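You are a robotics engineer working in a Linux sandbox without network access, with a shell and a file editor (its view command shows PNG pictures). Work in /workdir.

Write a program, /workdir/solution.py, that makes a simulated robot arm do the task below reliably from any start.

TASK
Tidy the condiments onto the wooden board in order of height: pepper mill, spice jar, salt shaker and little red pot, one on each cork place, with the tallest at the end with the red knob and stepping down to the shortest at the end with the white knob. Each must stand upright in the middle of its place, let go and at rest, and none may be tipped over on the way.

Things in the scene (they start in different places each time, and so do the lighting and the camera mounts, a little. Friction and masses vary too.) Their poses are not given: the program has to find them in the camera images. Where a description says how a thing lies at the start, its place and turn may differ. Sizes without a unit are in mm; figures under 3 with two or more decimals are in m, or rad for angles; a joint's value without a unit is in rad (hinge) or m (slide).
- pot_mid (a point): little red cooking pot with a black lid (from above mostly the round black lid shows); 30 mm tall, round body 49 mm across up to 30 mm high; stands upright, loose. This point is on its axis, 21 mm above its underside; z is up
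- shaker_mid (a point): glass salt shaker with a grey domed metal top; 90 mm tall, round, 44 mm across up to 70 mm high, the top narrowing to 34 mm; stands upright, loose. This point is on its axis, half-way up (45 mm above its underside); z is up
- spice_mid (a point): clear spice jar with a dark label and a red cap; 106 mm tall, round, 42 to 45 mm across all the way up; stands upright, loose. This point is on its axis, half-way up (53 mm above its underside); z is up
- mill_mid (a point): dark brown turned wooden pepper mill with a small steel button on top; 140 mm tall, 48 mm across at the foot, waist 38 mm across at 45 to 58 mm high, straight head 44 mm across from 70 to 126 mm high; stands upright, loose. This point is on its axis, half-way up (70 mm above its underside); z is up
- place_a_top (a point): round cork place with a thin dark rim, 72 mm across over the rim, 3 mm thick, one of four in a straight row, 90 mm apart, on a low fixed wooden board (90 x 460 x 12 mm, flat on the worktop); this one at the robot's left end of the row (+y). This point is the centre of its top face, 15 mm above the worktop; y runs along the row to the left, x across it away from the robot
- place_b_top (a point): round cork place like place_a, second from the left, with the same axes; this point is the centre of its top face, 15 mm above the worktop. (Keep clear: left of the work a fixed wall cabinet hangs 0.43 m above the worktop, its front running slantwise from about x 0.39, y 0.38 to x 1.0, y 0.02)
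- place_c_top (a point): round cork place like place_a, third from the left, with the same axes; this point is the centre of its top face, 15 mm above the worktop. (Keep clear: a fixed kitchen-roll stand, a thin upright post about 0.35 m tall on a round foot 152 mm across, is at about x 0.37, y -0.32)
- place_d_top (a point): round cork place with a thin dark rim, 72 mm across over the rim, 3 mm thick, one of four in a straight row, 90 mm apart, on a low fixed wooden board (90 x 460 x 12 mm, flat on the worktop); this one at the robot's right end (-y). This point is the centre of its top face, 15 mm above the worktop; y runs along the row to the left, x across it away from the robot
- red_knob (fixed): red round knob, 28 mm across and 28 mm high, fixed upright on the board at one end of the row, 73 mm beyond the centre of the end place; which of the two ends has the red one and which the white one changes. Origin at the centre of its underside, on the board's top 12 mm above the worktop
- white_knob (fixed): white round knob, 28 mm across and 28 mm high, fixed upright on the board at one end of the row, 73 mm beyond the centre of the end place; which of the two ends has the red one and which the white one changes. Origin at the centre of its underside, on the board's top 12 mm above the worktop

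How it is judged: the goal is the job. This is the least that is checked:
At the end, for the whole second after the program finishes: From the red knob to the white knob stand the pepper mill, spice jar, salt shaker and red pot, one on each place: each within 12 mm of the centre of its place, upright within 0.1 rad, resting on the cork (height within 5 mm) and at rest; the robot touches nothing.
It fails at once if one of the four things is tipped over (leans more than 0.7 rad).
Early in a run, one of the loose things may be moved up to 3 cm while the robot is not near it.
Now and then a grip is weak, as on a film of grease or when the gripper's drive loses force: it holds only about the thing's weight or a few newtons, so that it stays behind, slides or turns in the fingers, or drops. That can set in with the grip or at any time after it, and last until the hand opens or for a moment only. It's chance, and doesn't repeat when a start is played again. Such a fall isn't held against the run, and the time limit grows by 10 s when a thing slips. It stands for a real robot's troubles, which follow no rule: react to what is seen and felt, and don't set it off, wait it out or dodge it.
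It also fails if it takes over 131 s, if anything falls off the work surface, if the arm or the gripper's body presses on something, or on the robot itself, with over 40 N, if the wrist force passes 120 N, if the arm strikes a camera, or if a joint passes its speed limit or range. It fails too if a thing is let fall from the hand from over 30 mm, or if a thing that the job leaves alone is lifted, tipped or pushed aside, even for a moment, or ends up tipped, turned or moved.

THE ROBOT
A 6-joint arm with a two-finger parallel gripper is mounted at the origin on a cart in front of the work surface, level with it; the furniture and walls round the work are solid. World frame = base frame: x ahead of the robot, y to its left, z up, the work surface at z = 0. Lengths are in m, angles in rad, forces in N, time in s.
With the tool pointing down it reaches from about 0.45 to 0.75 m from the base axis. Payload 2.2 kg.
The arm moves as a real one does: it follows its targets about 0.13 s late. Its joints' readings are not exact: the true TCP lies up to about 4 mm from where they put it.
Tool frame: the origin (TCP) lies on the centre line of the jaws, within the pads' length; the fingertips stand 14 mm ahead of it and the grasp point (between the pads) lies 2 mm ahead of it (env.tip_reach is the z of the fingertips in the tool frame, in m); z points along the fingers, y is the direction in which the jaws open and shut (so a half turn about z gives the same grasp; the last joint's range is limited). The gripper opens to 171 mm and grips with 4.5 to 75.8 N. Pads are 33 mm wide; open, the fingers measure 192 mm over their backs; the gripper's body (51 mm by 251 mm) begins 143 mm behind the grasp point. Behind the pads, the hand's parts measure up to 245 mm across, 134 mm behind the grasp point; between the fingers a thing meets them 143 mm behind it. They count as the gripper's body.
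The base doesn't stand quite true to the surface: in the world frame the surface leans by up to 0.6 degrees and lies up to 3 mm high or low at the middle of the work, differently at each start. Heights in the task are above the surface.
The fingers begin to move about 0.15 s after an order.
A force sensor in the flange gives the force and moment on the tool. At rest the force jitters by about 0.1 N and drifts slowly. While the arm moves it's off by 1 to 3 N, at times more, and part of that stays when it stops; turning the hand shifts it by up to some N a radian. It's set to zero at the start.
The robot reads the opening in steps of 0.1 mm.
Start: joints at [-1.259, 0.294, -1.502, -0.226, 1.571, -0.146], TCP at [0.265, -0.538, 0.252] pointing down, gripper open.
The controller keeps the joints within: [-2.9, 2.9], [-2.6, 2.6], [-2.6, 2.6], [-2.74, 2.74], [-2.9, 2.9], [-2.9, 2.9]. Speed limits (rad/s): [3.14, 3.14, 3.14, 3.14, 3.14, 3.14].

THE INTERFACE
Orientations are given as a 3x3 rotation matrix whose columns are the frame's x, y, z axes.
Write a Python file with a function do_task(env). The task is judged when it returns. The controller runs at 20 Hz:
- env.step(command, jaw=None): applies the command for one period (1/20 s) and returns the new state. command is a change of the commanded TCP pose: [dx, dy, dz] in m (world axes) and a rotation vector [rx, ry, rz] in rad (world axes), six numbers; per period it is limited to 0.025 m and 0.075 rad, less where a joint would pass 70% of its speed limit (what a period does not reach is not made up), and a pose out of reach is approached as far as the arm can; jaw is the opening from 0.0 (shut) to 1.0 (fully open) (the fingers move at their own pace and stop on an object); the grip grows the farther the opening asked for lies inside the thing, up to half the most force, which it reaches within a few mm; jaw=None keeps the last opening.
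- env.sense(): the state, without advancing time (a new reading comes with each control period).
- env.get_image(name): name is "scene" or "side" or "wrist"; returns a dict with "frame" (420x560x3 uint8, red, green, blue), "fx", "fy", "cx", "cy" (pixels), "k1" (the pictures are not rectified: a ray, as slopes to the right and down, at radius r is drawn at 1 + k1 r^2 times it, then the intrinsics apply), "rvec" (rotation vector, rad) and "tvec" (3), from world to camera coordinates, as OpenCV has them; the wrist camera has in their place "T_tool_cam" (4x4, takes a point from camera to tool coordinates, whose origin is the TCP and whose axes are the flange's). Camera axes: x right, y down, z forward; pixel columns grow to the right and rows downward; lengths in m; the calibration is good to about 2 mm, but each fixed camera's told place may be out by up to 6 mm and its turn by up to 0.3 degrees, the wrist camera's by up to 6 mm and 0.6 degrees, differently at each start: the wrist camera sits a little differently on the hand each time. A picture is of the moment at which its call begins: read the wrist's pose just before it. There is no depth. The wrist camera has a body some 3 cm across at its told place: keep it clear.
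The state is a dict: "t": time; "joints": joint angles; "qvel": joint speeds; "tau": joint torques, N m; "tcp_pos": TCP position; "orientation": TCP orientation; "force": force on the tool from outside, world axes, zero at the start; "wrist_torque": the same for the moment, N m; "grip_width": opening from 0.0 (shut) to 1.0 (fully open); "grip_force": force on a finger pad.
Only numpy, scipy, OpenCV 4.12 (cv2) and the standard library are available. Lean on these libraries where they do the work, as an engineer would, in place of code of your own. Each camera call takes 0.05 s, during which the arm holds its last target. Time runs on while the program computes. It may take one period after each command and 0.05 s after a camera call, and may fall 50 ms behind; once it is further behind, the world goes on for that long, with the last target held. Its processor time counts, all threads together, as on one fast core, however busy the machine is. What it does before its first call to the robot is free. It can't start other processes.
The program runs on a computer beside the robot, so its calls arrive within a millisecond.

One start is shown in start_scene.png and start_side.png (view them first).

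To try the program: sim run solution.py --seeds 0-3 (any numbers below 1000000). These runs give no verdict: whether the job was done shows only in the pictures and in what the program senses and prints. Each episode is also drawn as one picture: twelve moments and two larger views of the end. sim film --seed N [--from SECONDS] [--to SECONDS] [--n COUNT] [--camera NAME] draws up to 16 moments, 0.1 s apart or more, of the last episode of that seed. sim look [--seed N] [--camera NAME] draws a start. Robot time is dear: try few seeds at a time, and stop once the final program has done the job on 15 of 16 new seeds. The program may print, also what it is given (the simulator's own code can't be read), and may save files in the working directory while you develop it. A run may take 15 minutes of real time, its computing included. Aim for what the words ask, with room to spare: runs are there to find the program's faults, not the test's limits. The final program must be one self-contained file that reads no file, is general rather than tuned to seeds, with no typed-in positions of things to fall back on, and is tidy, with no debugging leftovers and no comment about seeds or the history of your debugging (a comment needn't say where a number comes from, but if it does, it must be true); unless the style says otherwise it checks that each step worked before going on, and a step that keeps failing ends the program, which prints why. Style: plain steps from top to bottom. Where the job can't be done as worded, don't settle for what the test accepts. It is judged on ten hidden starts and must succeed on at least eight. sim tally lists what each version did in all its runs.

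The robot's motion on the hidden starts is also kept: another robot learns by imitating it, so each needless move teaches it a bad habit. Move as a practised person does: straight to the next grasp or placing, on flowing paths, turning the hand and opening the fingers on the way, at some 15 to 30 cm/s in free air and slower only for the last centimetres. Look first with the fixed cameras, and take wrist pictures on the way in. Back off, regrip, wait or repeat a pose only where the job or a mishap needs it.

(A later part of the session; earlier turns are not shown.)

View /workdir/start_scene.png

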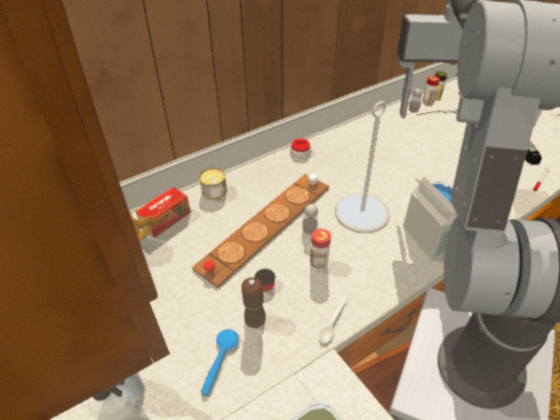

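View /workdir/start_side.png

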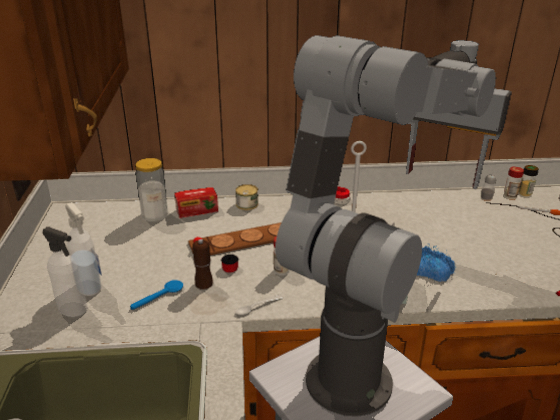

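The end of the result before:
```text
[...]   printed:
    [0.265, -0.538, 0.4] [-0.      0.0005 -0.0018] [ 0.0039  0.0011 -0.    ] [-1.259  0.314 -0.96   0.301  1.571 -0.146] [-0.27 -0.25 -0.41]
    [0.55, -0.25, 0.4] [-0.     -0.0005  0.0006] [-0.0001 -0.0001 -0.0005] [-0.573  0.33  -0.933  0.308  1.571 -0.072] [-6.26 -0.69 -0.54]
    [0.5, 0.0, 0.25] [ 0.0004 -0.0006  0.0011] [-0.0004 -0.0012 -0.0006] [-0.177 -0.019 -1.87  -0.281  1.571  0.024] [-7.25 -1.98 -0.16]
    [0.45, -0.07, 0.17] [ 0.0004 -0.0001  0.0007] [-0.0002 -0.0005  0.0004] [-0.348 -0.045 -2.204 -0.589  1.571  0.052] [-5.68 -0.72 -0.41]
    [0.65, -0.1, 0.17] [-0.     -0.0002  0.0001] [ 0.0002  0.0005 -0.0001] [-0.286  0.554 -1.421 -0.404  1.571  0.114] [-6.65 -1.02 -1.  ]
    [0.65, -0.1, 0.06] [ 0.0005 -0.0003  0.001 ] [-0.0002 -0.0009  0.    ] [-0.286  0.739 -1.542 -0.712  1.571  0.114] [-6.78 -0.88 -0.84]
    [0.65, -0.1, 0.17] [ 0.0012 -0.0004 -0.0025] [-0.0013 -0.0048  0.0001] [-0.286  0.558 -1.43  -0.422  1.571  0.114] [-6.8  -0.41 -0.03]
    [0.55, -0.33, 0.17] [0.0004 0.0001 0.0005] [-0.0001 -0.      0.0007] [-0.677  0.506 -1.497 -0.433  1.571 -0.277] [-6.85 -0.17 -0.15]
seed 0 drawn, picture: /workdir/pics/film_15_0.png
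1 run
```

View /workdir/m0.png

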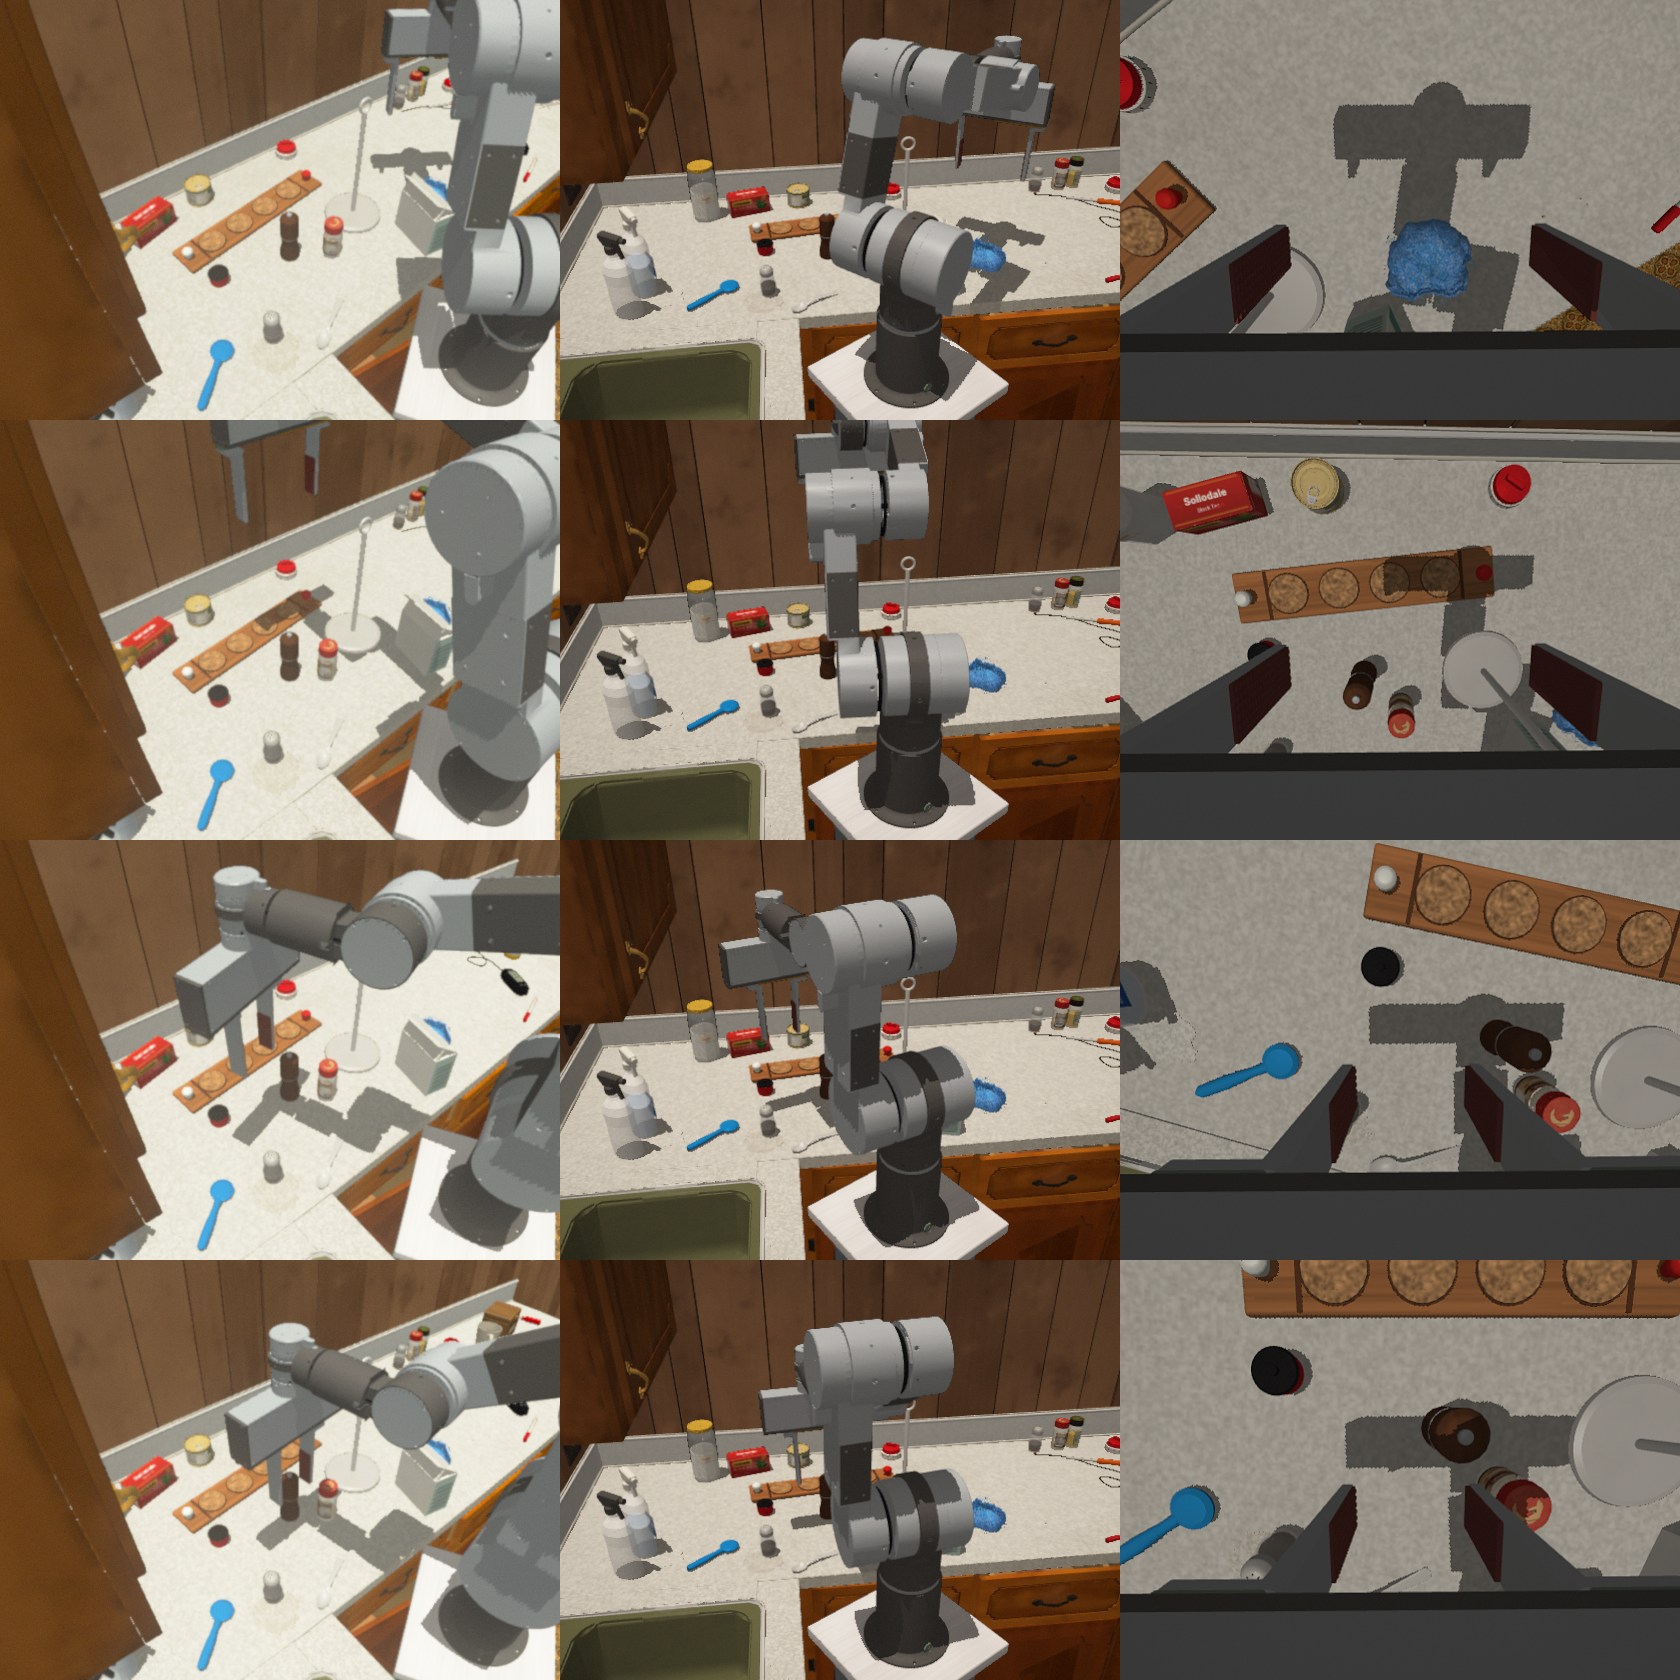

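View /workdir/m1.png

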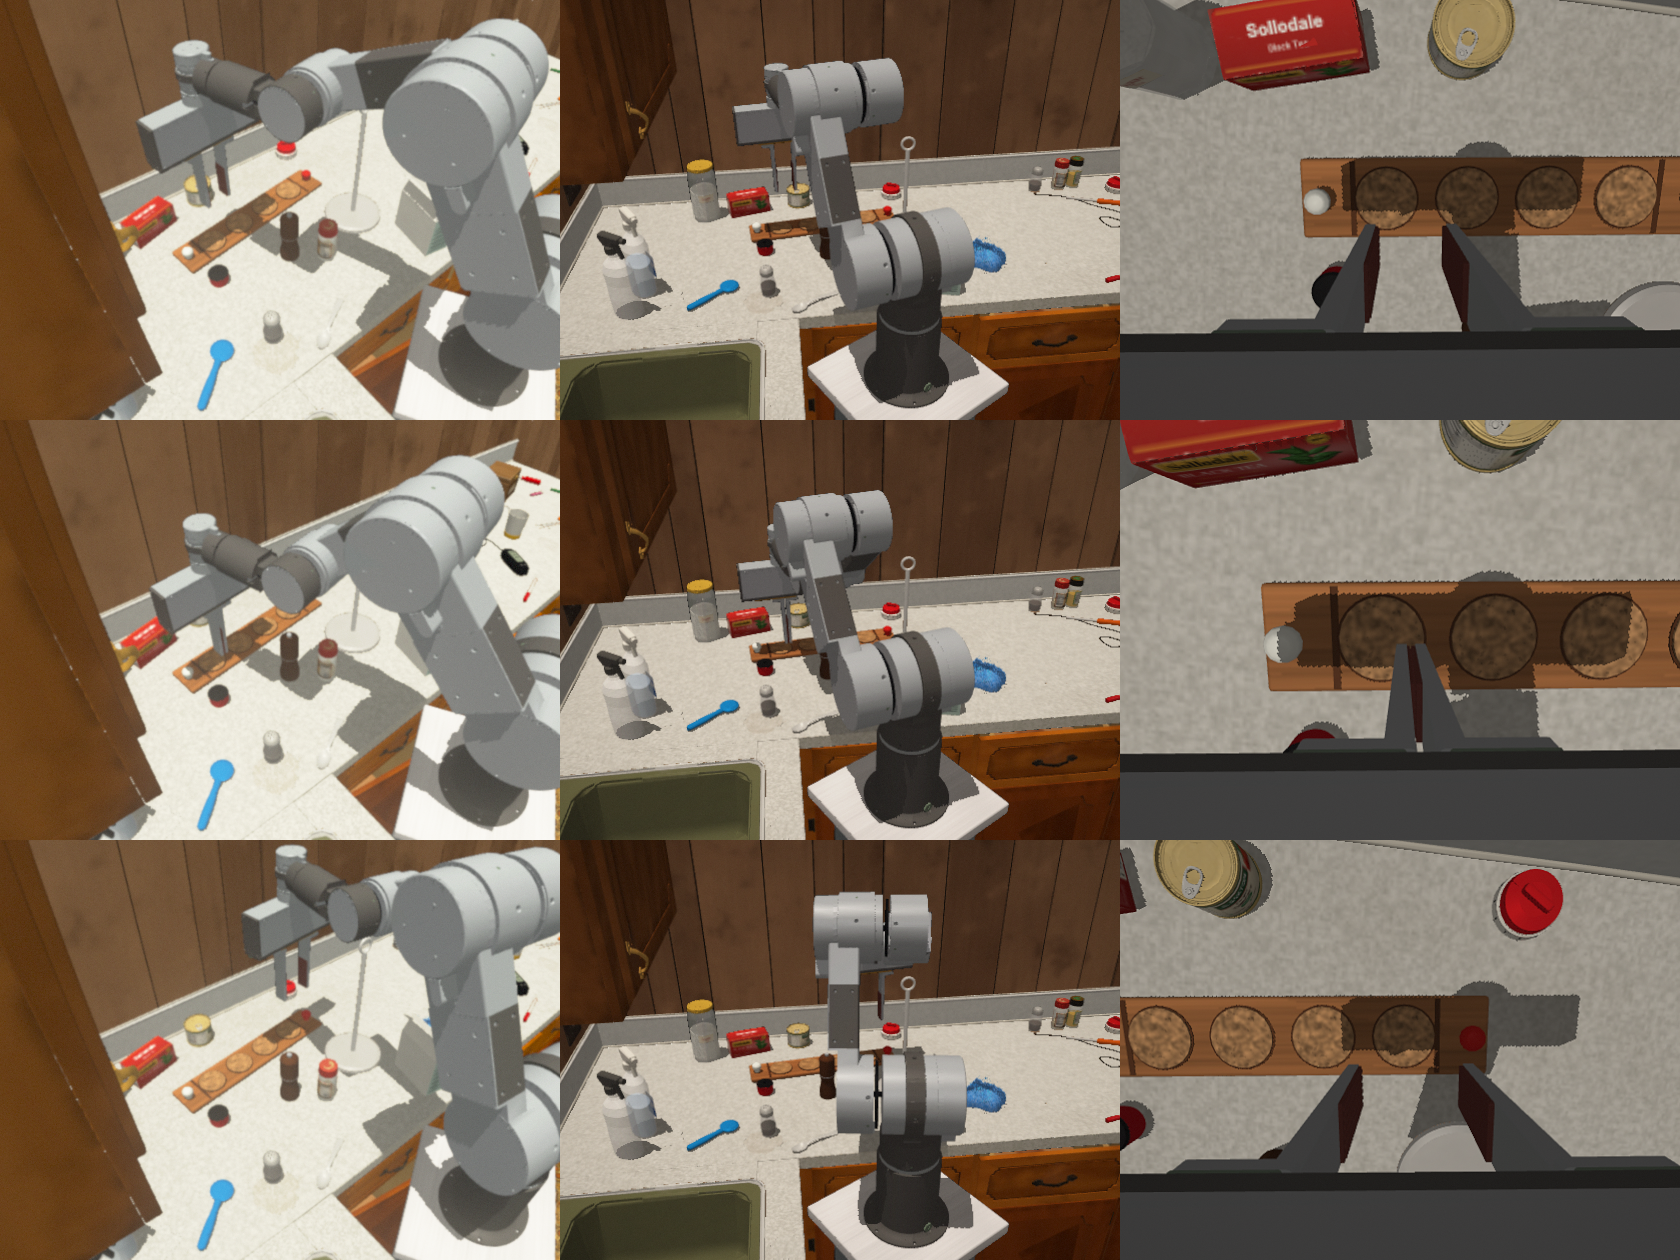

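```bash
cd /workdir; cat > fk.py <<'E'
import pickle,cv2,numpy as np
from scipy.optimize import least_squares
np.set_printoptions(precision=4,suppress=True,linewidth=150)
l,I=pickle.load(open('data/ex1.pkl','rb'))
Q=np.array([s['joints'] for s in l]);P=np.array([s['tcp_pos'] for s in l])
def fk(x,q):
    h,a2,a3,d4,d5,d6=x
    t2=q[:,1];t3=t2-q[:,2];t4=t3+q[:,3]
    r=a2*np.sin(t2)+a3*np.sin(t3)+d5*np.sin(t4)+d6*np.cos(t4)
    z=h+a2*np.cos(t2)+a3*np.cos(t3)+d5*np.cos(t4)-d6*np.sin(t4)
    c,s=np.cos(q[:,0]),np.sin(q[:,0])
    return np.stack([r*c-d4*s,r*s+d4*c,z],1)
r=least_squares(lambda x:(fk(x,Q)-P).ravel(),[.3,.3,.3,.08,.1,.3]);print(r.x,np.abs(r.fun).max())
for s in l[20:130:2]: print(round(s['t'],2),s['cmd'],s['tcp_pos']-s['cmd'],s['force'],round(s['grip_width'],3),s['jaw'])
for s in l[150:240:2]: print(round(s['t'],2),round(s['grip_width'],4),s['jaw'],s['grip_force'])
E
python3 fk.py; python3 -c "
import pickle,cv2,numpy as np
l,I=pickle.load(open('data/ex1.pkl','rb'))
a=[cv2.resize(I[i]['scene']['frame'][0:280,120:500,::-1],None,fx=2.5,fy=2.5,interpolation=2) for i in (2,4)]
b=[cv2.resize(pickle.load(open(f'data/s{i}.pkl','rb'))['wrist']['frame'][200:360,80:500,::-1],(950,362),interpolation=2) for i in range(4)]
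cv2.imwrite('m.png',np.vstack([np.hstack(a),np.hstack(b[:2]),np.hstack(b[2:])]))"
```

View /workdir/m.png

```text
[0.3192 0.3147 0.2872 0.0874 0.2224 0.3036] 0.000175473261129655
1.2 [ 0.265 -0.538  0.4  ] [ 0.0001 -0.     -0.0041] [0.6955 1.0216 0.188 ] 1.0 None
1.3 [ 0.265 -0.538  0.4  ] [ 0.0001  0.0002 -0.0016] [-0.4381 -0.3186  0.4158] 1.0 None
1.4 [ 0.2655 -0.5375  0.4   ] [-0.0006  0.0001 -0.0018] [-0.1943  0.358  -0.8619] 1.0 None
1.5 [ 0.2696 -0.5334  0.4   ] [-0.0043 -0.0039 -0.0013] [-0.6912  0.0666 -0.3664] 1.0 None
1.6 [ 0.2772 -0.5256  0.4   ] [-0.0085 -0.0083 -0.0012] [-0.9236  0.5252 -0.7273] 1.0 None
1.7 [ 0.2881 -0.5146  0.4   ] [-0.0121 -0.0123 -0.0004] [-1.5556 -0.8053 -0.4384] 1.0 None
1.8 [ 0.3018 -0.5008  0.4   ] [-0.0152 -0.0156  0.0003] [-1.8459 -0.3579 -0.7082] 1.0 None
1.9 [ 0.3178 -0.4846  0.4   ] [-0.0179 -0.0184  0.0006] [-0.8095 -0.9702 -0.2953] 1.0 None
2.0 [ 0.3357 -0.4665  0.4   ] [-0.0202 -0.0208  0.0008] [-1.9701 -0.3013 -0.4958] 1.0 None
2.1 [ 0.3552 -0.4469  0.4   ] [-0.0221 -0.0227  0.001 ] [-2.4682 -0.2427  0.4425] 1.0 None
2.2 [ 0.3757 -0.4262  0.4   ] [-0.0235 -0.0242  0.0012] [-4.1887 -0.0712 -0.3131] 1.0 None
2.3 [ 0.3968 -0.4048  0.4   ] [-0.0245 -0.025   0.0013] [-2.7952  1.5614  0.556 ] 1.0 None
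2.4 [ 0.4182 -0.3832  0.4   ] [-0.0249 -0.0254  0.0014] [-2.8667 -0.0069 -1.5828] 1.0 None
2.5 [ 0.4393 -0.3618  0.4   ] [-0.0249 -0.0251  0.0013] [-3.7452 -0.1743 -0.9781] 1.0 None
2.6 [ 0.4598 -0.3411  0.4   ] [-0.0243 -0.0244  0.0016] [-4.2454 -1.1758 -0.9276] 1.0 None
2.7 [ 0.4793 -0.3215  0.4   ] [-0.0231 -0.0233  0.0019] [-4.0815  1.1203 -1.7864] 1.0 None
2.8 [ 0.4972 -0.3034  0.4   ] [-0.0216 -0.0215  0.0017] [-3.1236 -0.3425 -2.0832] 1.0 None
2.9 [ 0.5132 -0.2872  0.4   ] [-0.0194 -0.0193  0.0016] [-3.7491 -0.8972  0.096 ] 1.0 None
3.0 [ 0.5269 -0.2734  0.4   ] [-0.0167 -0.0164  0.0014] [-5.3558 -2.0303  0.0248] 1.0 None
3.1 [ 0.5378 -0.2624  0.4   ] [-0.0135 -0.0131  0.0012] [-4.0013  1.0598  0.1687] 1.0 None
3.2 [ 0.5454 -0.2546  0.4   ] [-0.0098 -0.0093  0.001 ] [-5.6337 -0.4508 -0.542 ] 1.0 None
3.3 [ 0.5495 -0.2505  0.4   ] [-0.0057 -0.0055  0.0007] [-5.2558 -0.3931 -1.134 ] 1.0 None
3.4 [ 0.55 -0.25  0.4 ] [-0.0016 -0.0017  0.0003] [-5.9128 -0.2221 -0.0524] 1.0 None
3.5 [ 0.55 -0.25  0.4 ] [-0.0004 -0.0007  0.0003] [-6.2027  0.1233 -0.3097] 1.0 None
3.6 [ 0.55 -0.25  0.4 ] [-0.0002 -0.0007  0.0007] [-6.6517 -0.1848 -0.6309] 1.0 None
3.7 [ 0.55 -0.25  0.4 ] [-0.0002 -0.0007  0.0008] [-6.3913 -0.3712 -0.6621] 1.0 None
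3.8 [ 0.55 -0.25  0.4 ] [-0.0001 -0.0006  0.0007] [-6.1997 -0.6252 -0.6722] 1.0 None
4.05 [ 0.5498 -0.2492  0.3995] [ 0.0003 -0.0011  0.001 ] [-6.3223 -0.4932 -0.6207] 1.0 0.45
4.15 [ 0.5486 -0.243   0.3958] [ 0.0015 -0.0067  0.004 ] [-5.9108 -1.1658  0.3473] 1.0 0.45
4.25 [ 0.5463 -0.2315  0.3889] [ 0.0027 -0.013   0.0068] [-4.8545 -2.4109  0.6868] 0.954 0.45
4.35 [ 0.5431 -0.2155  0.3793] [ 0.0039 -0.0185  0.0104] [-5.5508 -2.7748 -1.1373] 0.883 0.45
4.45 [ 0.5392 -0.196   0.3676] [ 0.0049 -0.023   0.0137] [-5.0782 -1.0132 -0.881 ] 0.81 0.45
4.55 [ 0.5348 -0.1738  0.3543] [ 0.0056 -0.0263  0.0161] [-4.927  -0.1883 -1.138 ] 0.736 0.45
4.65 [ 0.53   -0.1499  0.3399] [ 0.0061 -0.0286  0.0179] [-5.3432 -1.5837 -0.5845] 0.662 0.45
4.75 [ 0.525 -0.125  0.325] [ 0.0064 -0.0298  0.0189] [-7.0477 -2.9886  0.6709] 0.588 0.45
4.85 [ 0.52   -0.1001  0.3101] [ 0.0064 -0.03    0.0193] [-6.4611 -2.7723 -1.0692] 0.514 0.45
4.95 [ 0.5152 -0.0762  0.2957] [ 0.0062 -0.0292  0.0189] [-6.1052 -1.4705 -0.3237] 0.46 0.45
5.05 [ 0.5108 -0.054   0.2824] [ 0.0057 -0.0273  0.0178] [-7.3532 -1.9858 -1.0756] 0.451 0.45
5.15 [ 0.5069 -0.0345  0.2707] [ 0.005  -0.0243  0.016 ] [-10.3062  -2.153   -1.672 ] 0.45 0.45
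5.25 [ 0.5037 -0.0185  0.2611] [ 0.0041 -0.0203  0.0135] [-7.9481 -4.0414  0.0358] 0.45 0.45
5.35 [ 0.5014 -0.007   0.2542] [ 0.0029 -0.0152  0.0104] [-7.5461 -1.3913  0.6764] 0.45 0.45
5.45 [ 0.5002 -0.0008  0.2505] [ 0.0015 -0.009   0.0065] [-8.4909 -1.1674 -0.2924] 0.45 0.45
5.55 [0.5  0.   0.25] [ 0.0004 -0.0028  0.0026] [-7.9529 -0.6889  0.1487] 0.45 0.45
5.65 [0.5  0.   0.25] [ 0.0003 -0.0009  0.0015] [-8.5534 -1.7846 -0.2869] 0.45 0.45
5.75 [0.5  0.   0.25] [ 0.0007 -0.0009  0.0017] [-7.5844 -2.5086 -0.272 ] 0.45 0.45
5.85 [0.5  0.   0.25] [ 0.0005 -0.0008  0.0014] [-7.715  -2.1084 -0.6181] 0.45 0.45
5.95 [0.5  0.   0.25] [ 0.0004 -0.0007  0.0012] [-7.3686 -2.3557 -0.4119] 0.45 0.45
6.2 [ 0.4996 -0.0005  0.2494] [0.0006 0.0001 0.0012] [-7.551  -1.7737 -0.5397] 0.45 None
6.3 [ 0.497  -0.0043  0.2451] [0.0032 0.0037 0.0049] [-7.8097 -1.2861  0.3996] 0.45 None
6.4 [ 0.4922 -0.0109  0.2375] [0.0056 0.0072 0.0082] [-7.6063 -1.4625 -0.1756] 0.45 None
6.5 [ 0.4859 -0.0197  0.2275] [0.0073 0.0097 0.0112] [-8.8276 -1.8867 -0.239 ] 0.45 None
6.6 [ 0.4787 -0.0298  0.216 ] [0.0085 0.0115 0.0134] [-7.6862 -2.2805 -0.0447] 0.45 None
6.7 [ 0.4713 -0.0402  0.204 ] [0.009  0.0122 0.0143] [-5.1679 -1.2204  0.7703] 0.45 None
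6.8 [ 0.4641 -0.0503  0.1925] [0.0088 0.012  0.014 ] [-7.7015 -1.4497 -0.8252] 0.45 None
6.9 [ 0.4578 -0.0591  0.1825] [0.0077 0.0108 0.0125] [-7.5632 -1.6131  2.235 ] 0.45 None
8.15 0.3338 0.26 0.0
8.25 0.2726 0.26 0.0
8.35 0.2619 0.26 0.0
8.45 0.2605 0.26 0.0
8.55 0.2598 0.26 0.0
8.65 0.2598 0.26 0.0
8.75 0.2598 0.26 0.0
8.85 0.2598 0.26 0.0
8.95 0.2598 0.26 0.0
9.05 0.2598 0.26 0.0
9.15 0.2598 0.26 0.0
9.25 0.2598 0.26 0.0
9.35 0.2598 0.26 0.0
9.45 0.2598 0.26 0.0
9.7 0.2598 0.0 0.0
9.8 0.2598 0.0 0.0
9.9 0.2142 0.0 0.0
10.0 0.1438 0.0 0.0
10.1 0.0697 0.0 0.0
10.2 0.0114 0.0 0.0
10.3 0.0028 0.0 0.0
10.4 0.0028 0.0 0.0
10.5 0.0028 0.0 0.0
10.6 0.0028 0.0 0.0
10.7 0.0028 0.0 0.0
10.8 0.0028 0.0 0.0
10.9 0.0028 0.0 0.0
11.0 0.0028 0.0 0.0
11.1 0.0028 0.0 0.0
11.35 0.0028 0.4 0.0
11.45 0.0028 0.4 0.0
11.55 0.0484 0.4 0.0
11.65 0.1189 0.4 0.0
11.75 0.1929 0.4 0.0
11.85 0.2669 0.4 0.0
11.95 0.3409 0.4 0.0
12.05 0.3914 0.4 0.0
12.15 0.3993 0.4 0.0
12.25 0.4 0.4 0.0
12.35 0.4 None 0.0
12.45 0.4 None 0.0
12.55 0.4 None 0.0
12.65 0.4 None 0.0
12.75 0.4 None 0.0
12.85 0.4 None 0.0
```

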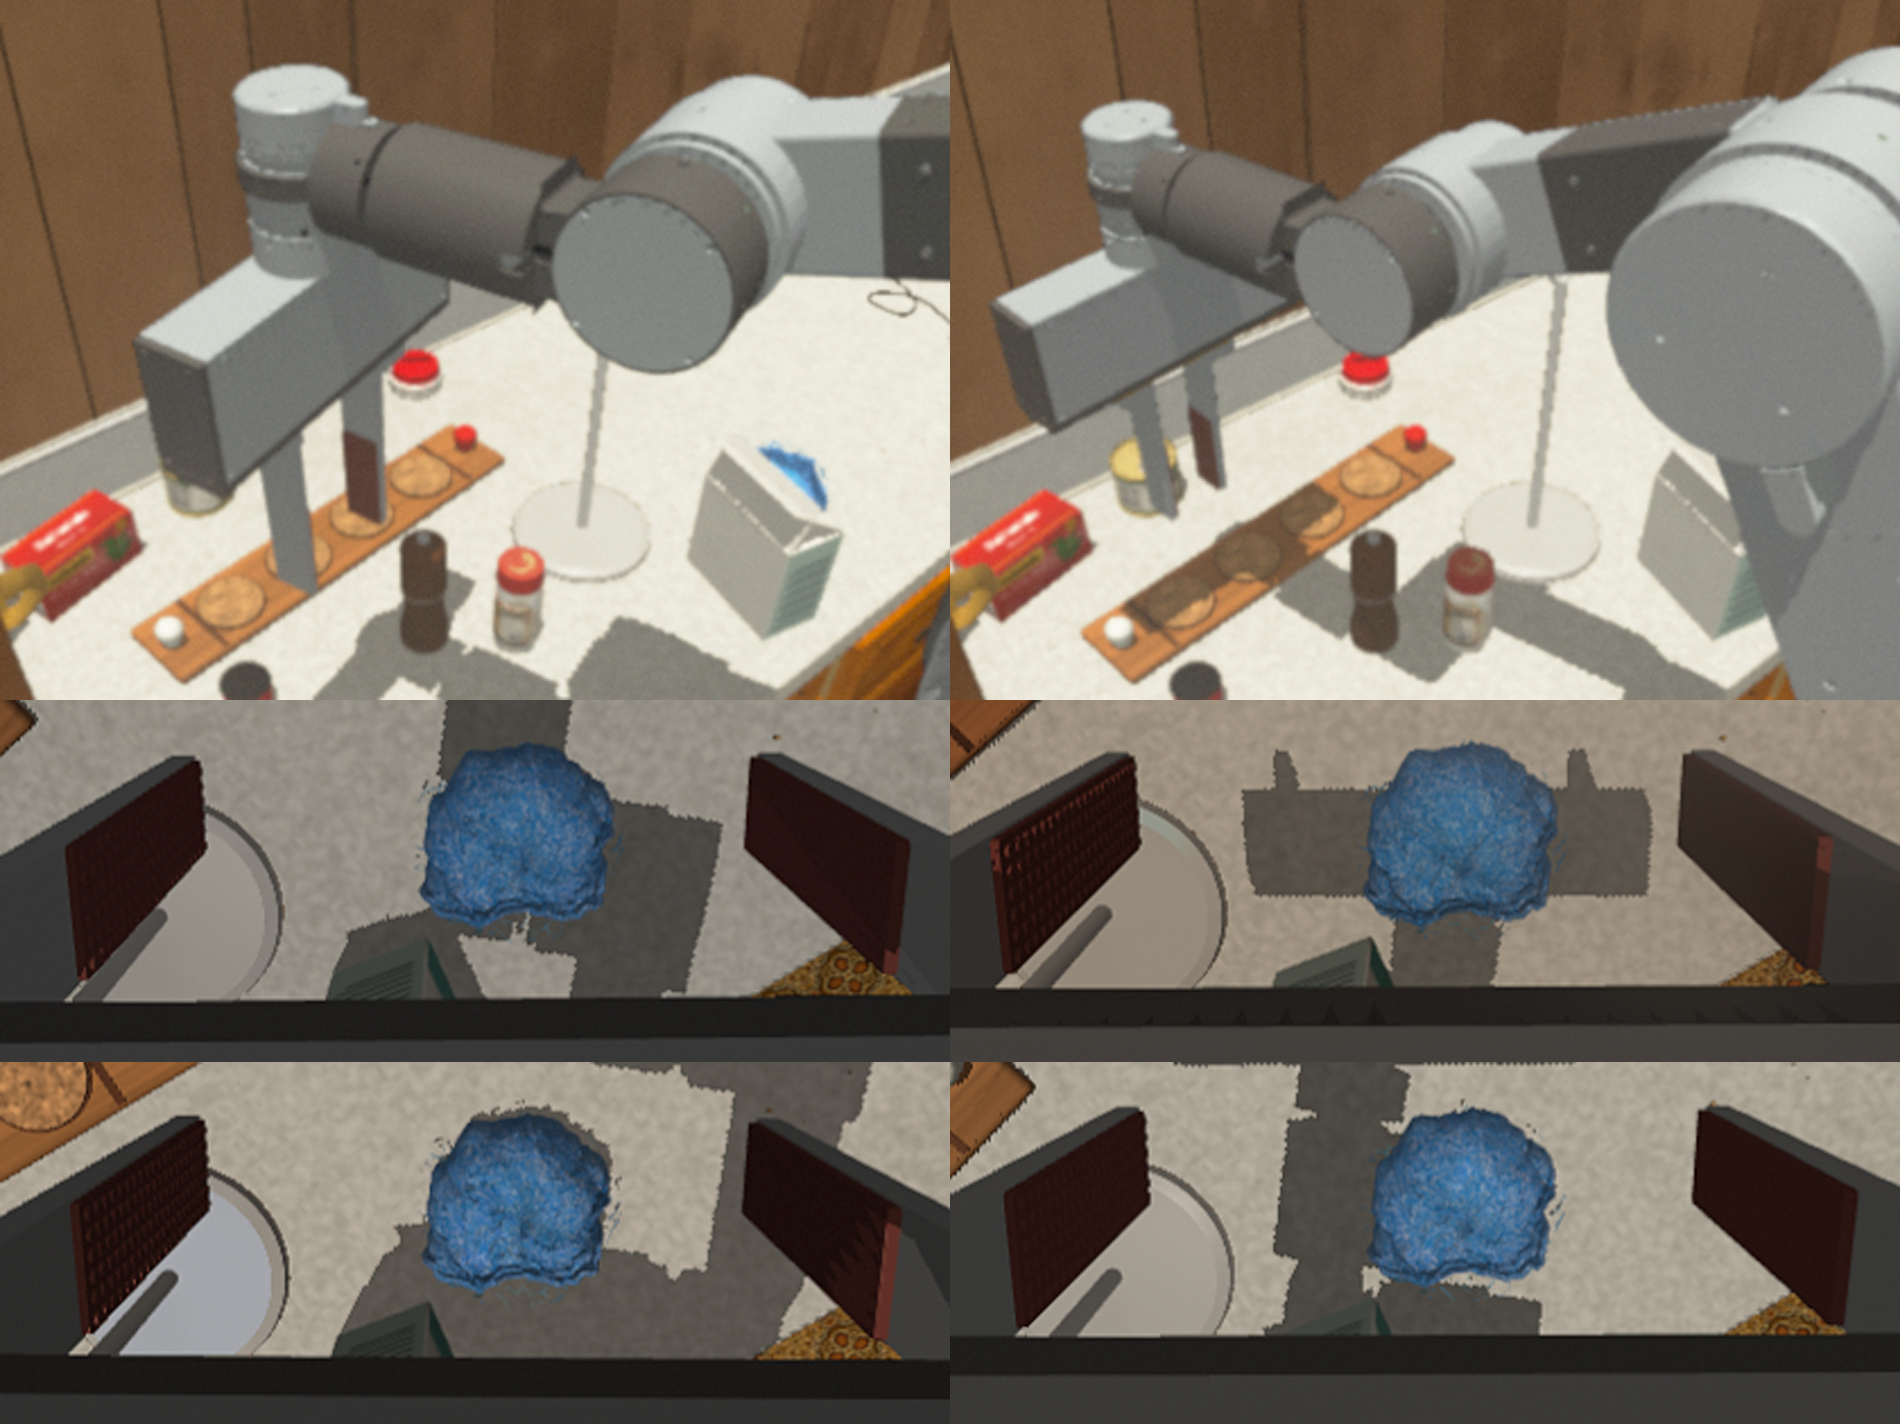

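```bash
cd /workdir; cat > ov.py <<'E'
import pickle,cv2,numpy as np
def proj(c,P):
    R=cv2.Rodrigues(np.array(c['rvec']))[0]; p=P@R.T+c['tvec']; a=p[...,:2]/p[...,2:]
    a=a*(1+c['k1']*(a**2).sum(-1,keepdims=True)); return a*[c['fx'],c['fy']]+[c['cx'],c['cy']]
l,I=pickle.load(open('data/ex1.pkl','rb'))
def circ(c,ax,r):
    u=np.cross(ax,[.3,.5,.8]);u/=np.linalg.norm(u);v=np.cross(ax,u);t=np.linspace(0,6.283,40)[:,None]
    return c+r*(np.cos(t)*u+np.sin(t)*v)
out=[]
for i,k,box in((2,'scene',(160,0)),(4,'scene',(160,0)),(6,'scene',(230,0)),(0,'side',(270,0)),(3,'scene',(200,20)),(5,'scene',(160,60))):
    d=I[i];s=d['s'];q=s['joints'];R=s['orientation'];p=s['tcp_pos'];z=R[:,2]
    L=np.array([-np.sin(q[0]),np.cos(q[0]),0]);W=p-.3036*z;a5=np.cross(z,L);J=W-.2224*a5;J0=J-.0874*L
    E=np.array([0,0,.3192])+.3147*np.array([np.sin(q[1])*np.cos(q[0]),np.sin(q[1])*np.sin(q[0]),np.cos(q[1])])
    C=[circ(J0+L*o,L,.046) for o in(-.035,.03,.115)]+[circ(J+a5*o,a5,.035) for o in(.07,.18)]+[circ(W+z*o,z,.03) for o in(-.04,.08)]
    f=(J0-E)/.2872;n=np.cross(f,L)
    for o in(-.025,.025):
        C.append(np.array([E+n*.04,J0+n*.04,J0-n*.04,E-n*.04])+o*L)
    for zz in(-.141,-.215): C.append(p+np.array([[.0255,.1255,zz],[.0255,-.1255,zz],[-.0255,-.1255,zz],[-.0255,.1255,zz],[.0255,.1255,zz]])@R.T)
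    C.append(np.array([[.37,-.32,0],[.37,-.32,.35]]))
    S=3.2
    im=cv2.resize(d[k]['frame'][box[1]:box[1]+200,box[0]:box[0]+280,::-1],None,fx=S,fy=S,interpolation=2)
    for c in C: cv2.polylines(im,[((proj(d[k],c)-box+.5)*S).astype(int)],False,(0,255,0))
    out.append(im)
cv2.imwrite('m.png',np.vstack([np.hstack(out[i:i+2]) for i in(0,2,4)]))
out=[]
for s in range(12):
  d=pickle.load(open(f'data/s{s}.pkl','rb'))
  for k in('scene','side'):
    uv=proj(d[k],np.array([[.37,-.32,.35]]))[0];b=uv.astype(int)-20
    im=cv2.resize(d[k]['frame'][b[1]:b[1]+40,b[0]:b[0]+40,::-1],None,fx=5,fy=5,interpolation=2)
    cv2.circle(im,((uv-b+.5)*5).astype(int),3,(0,255,0));out.append(im)
cv2.imwrite('m2.png',np.vstack([np.hstack(out[i:i+8]) for i in(0,8,16)]))
E
python3 ov.py
```

View /workdir/m.png

View /workdir/m2.png

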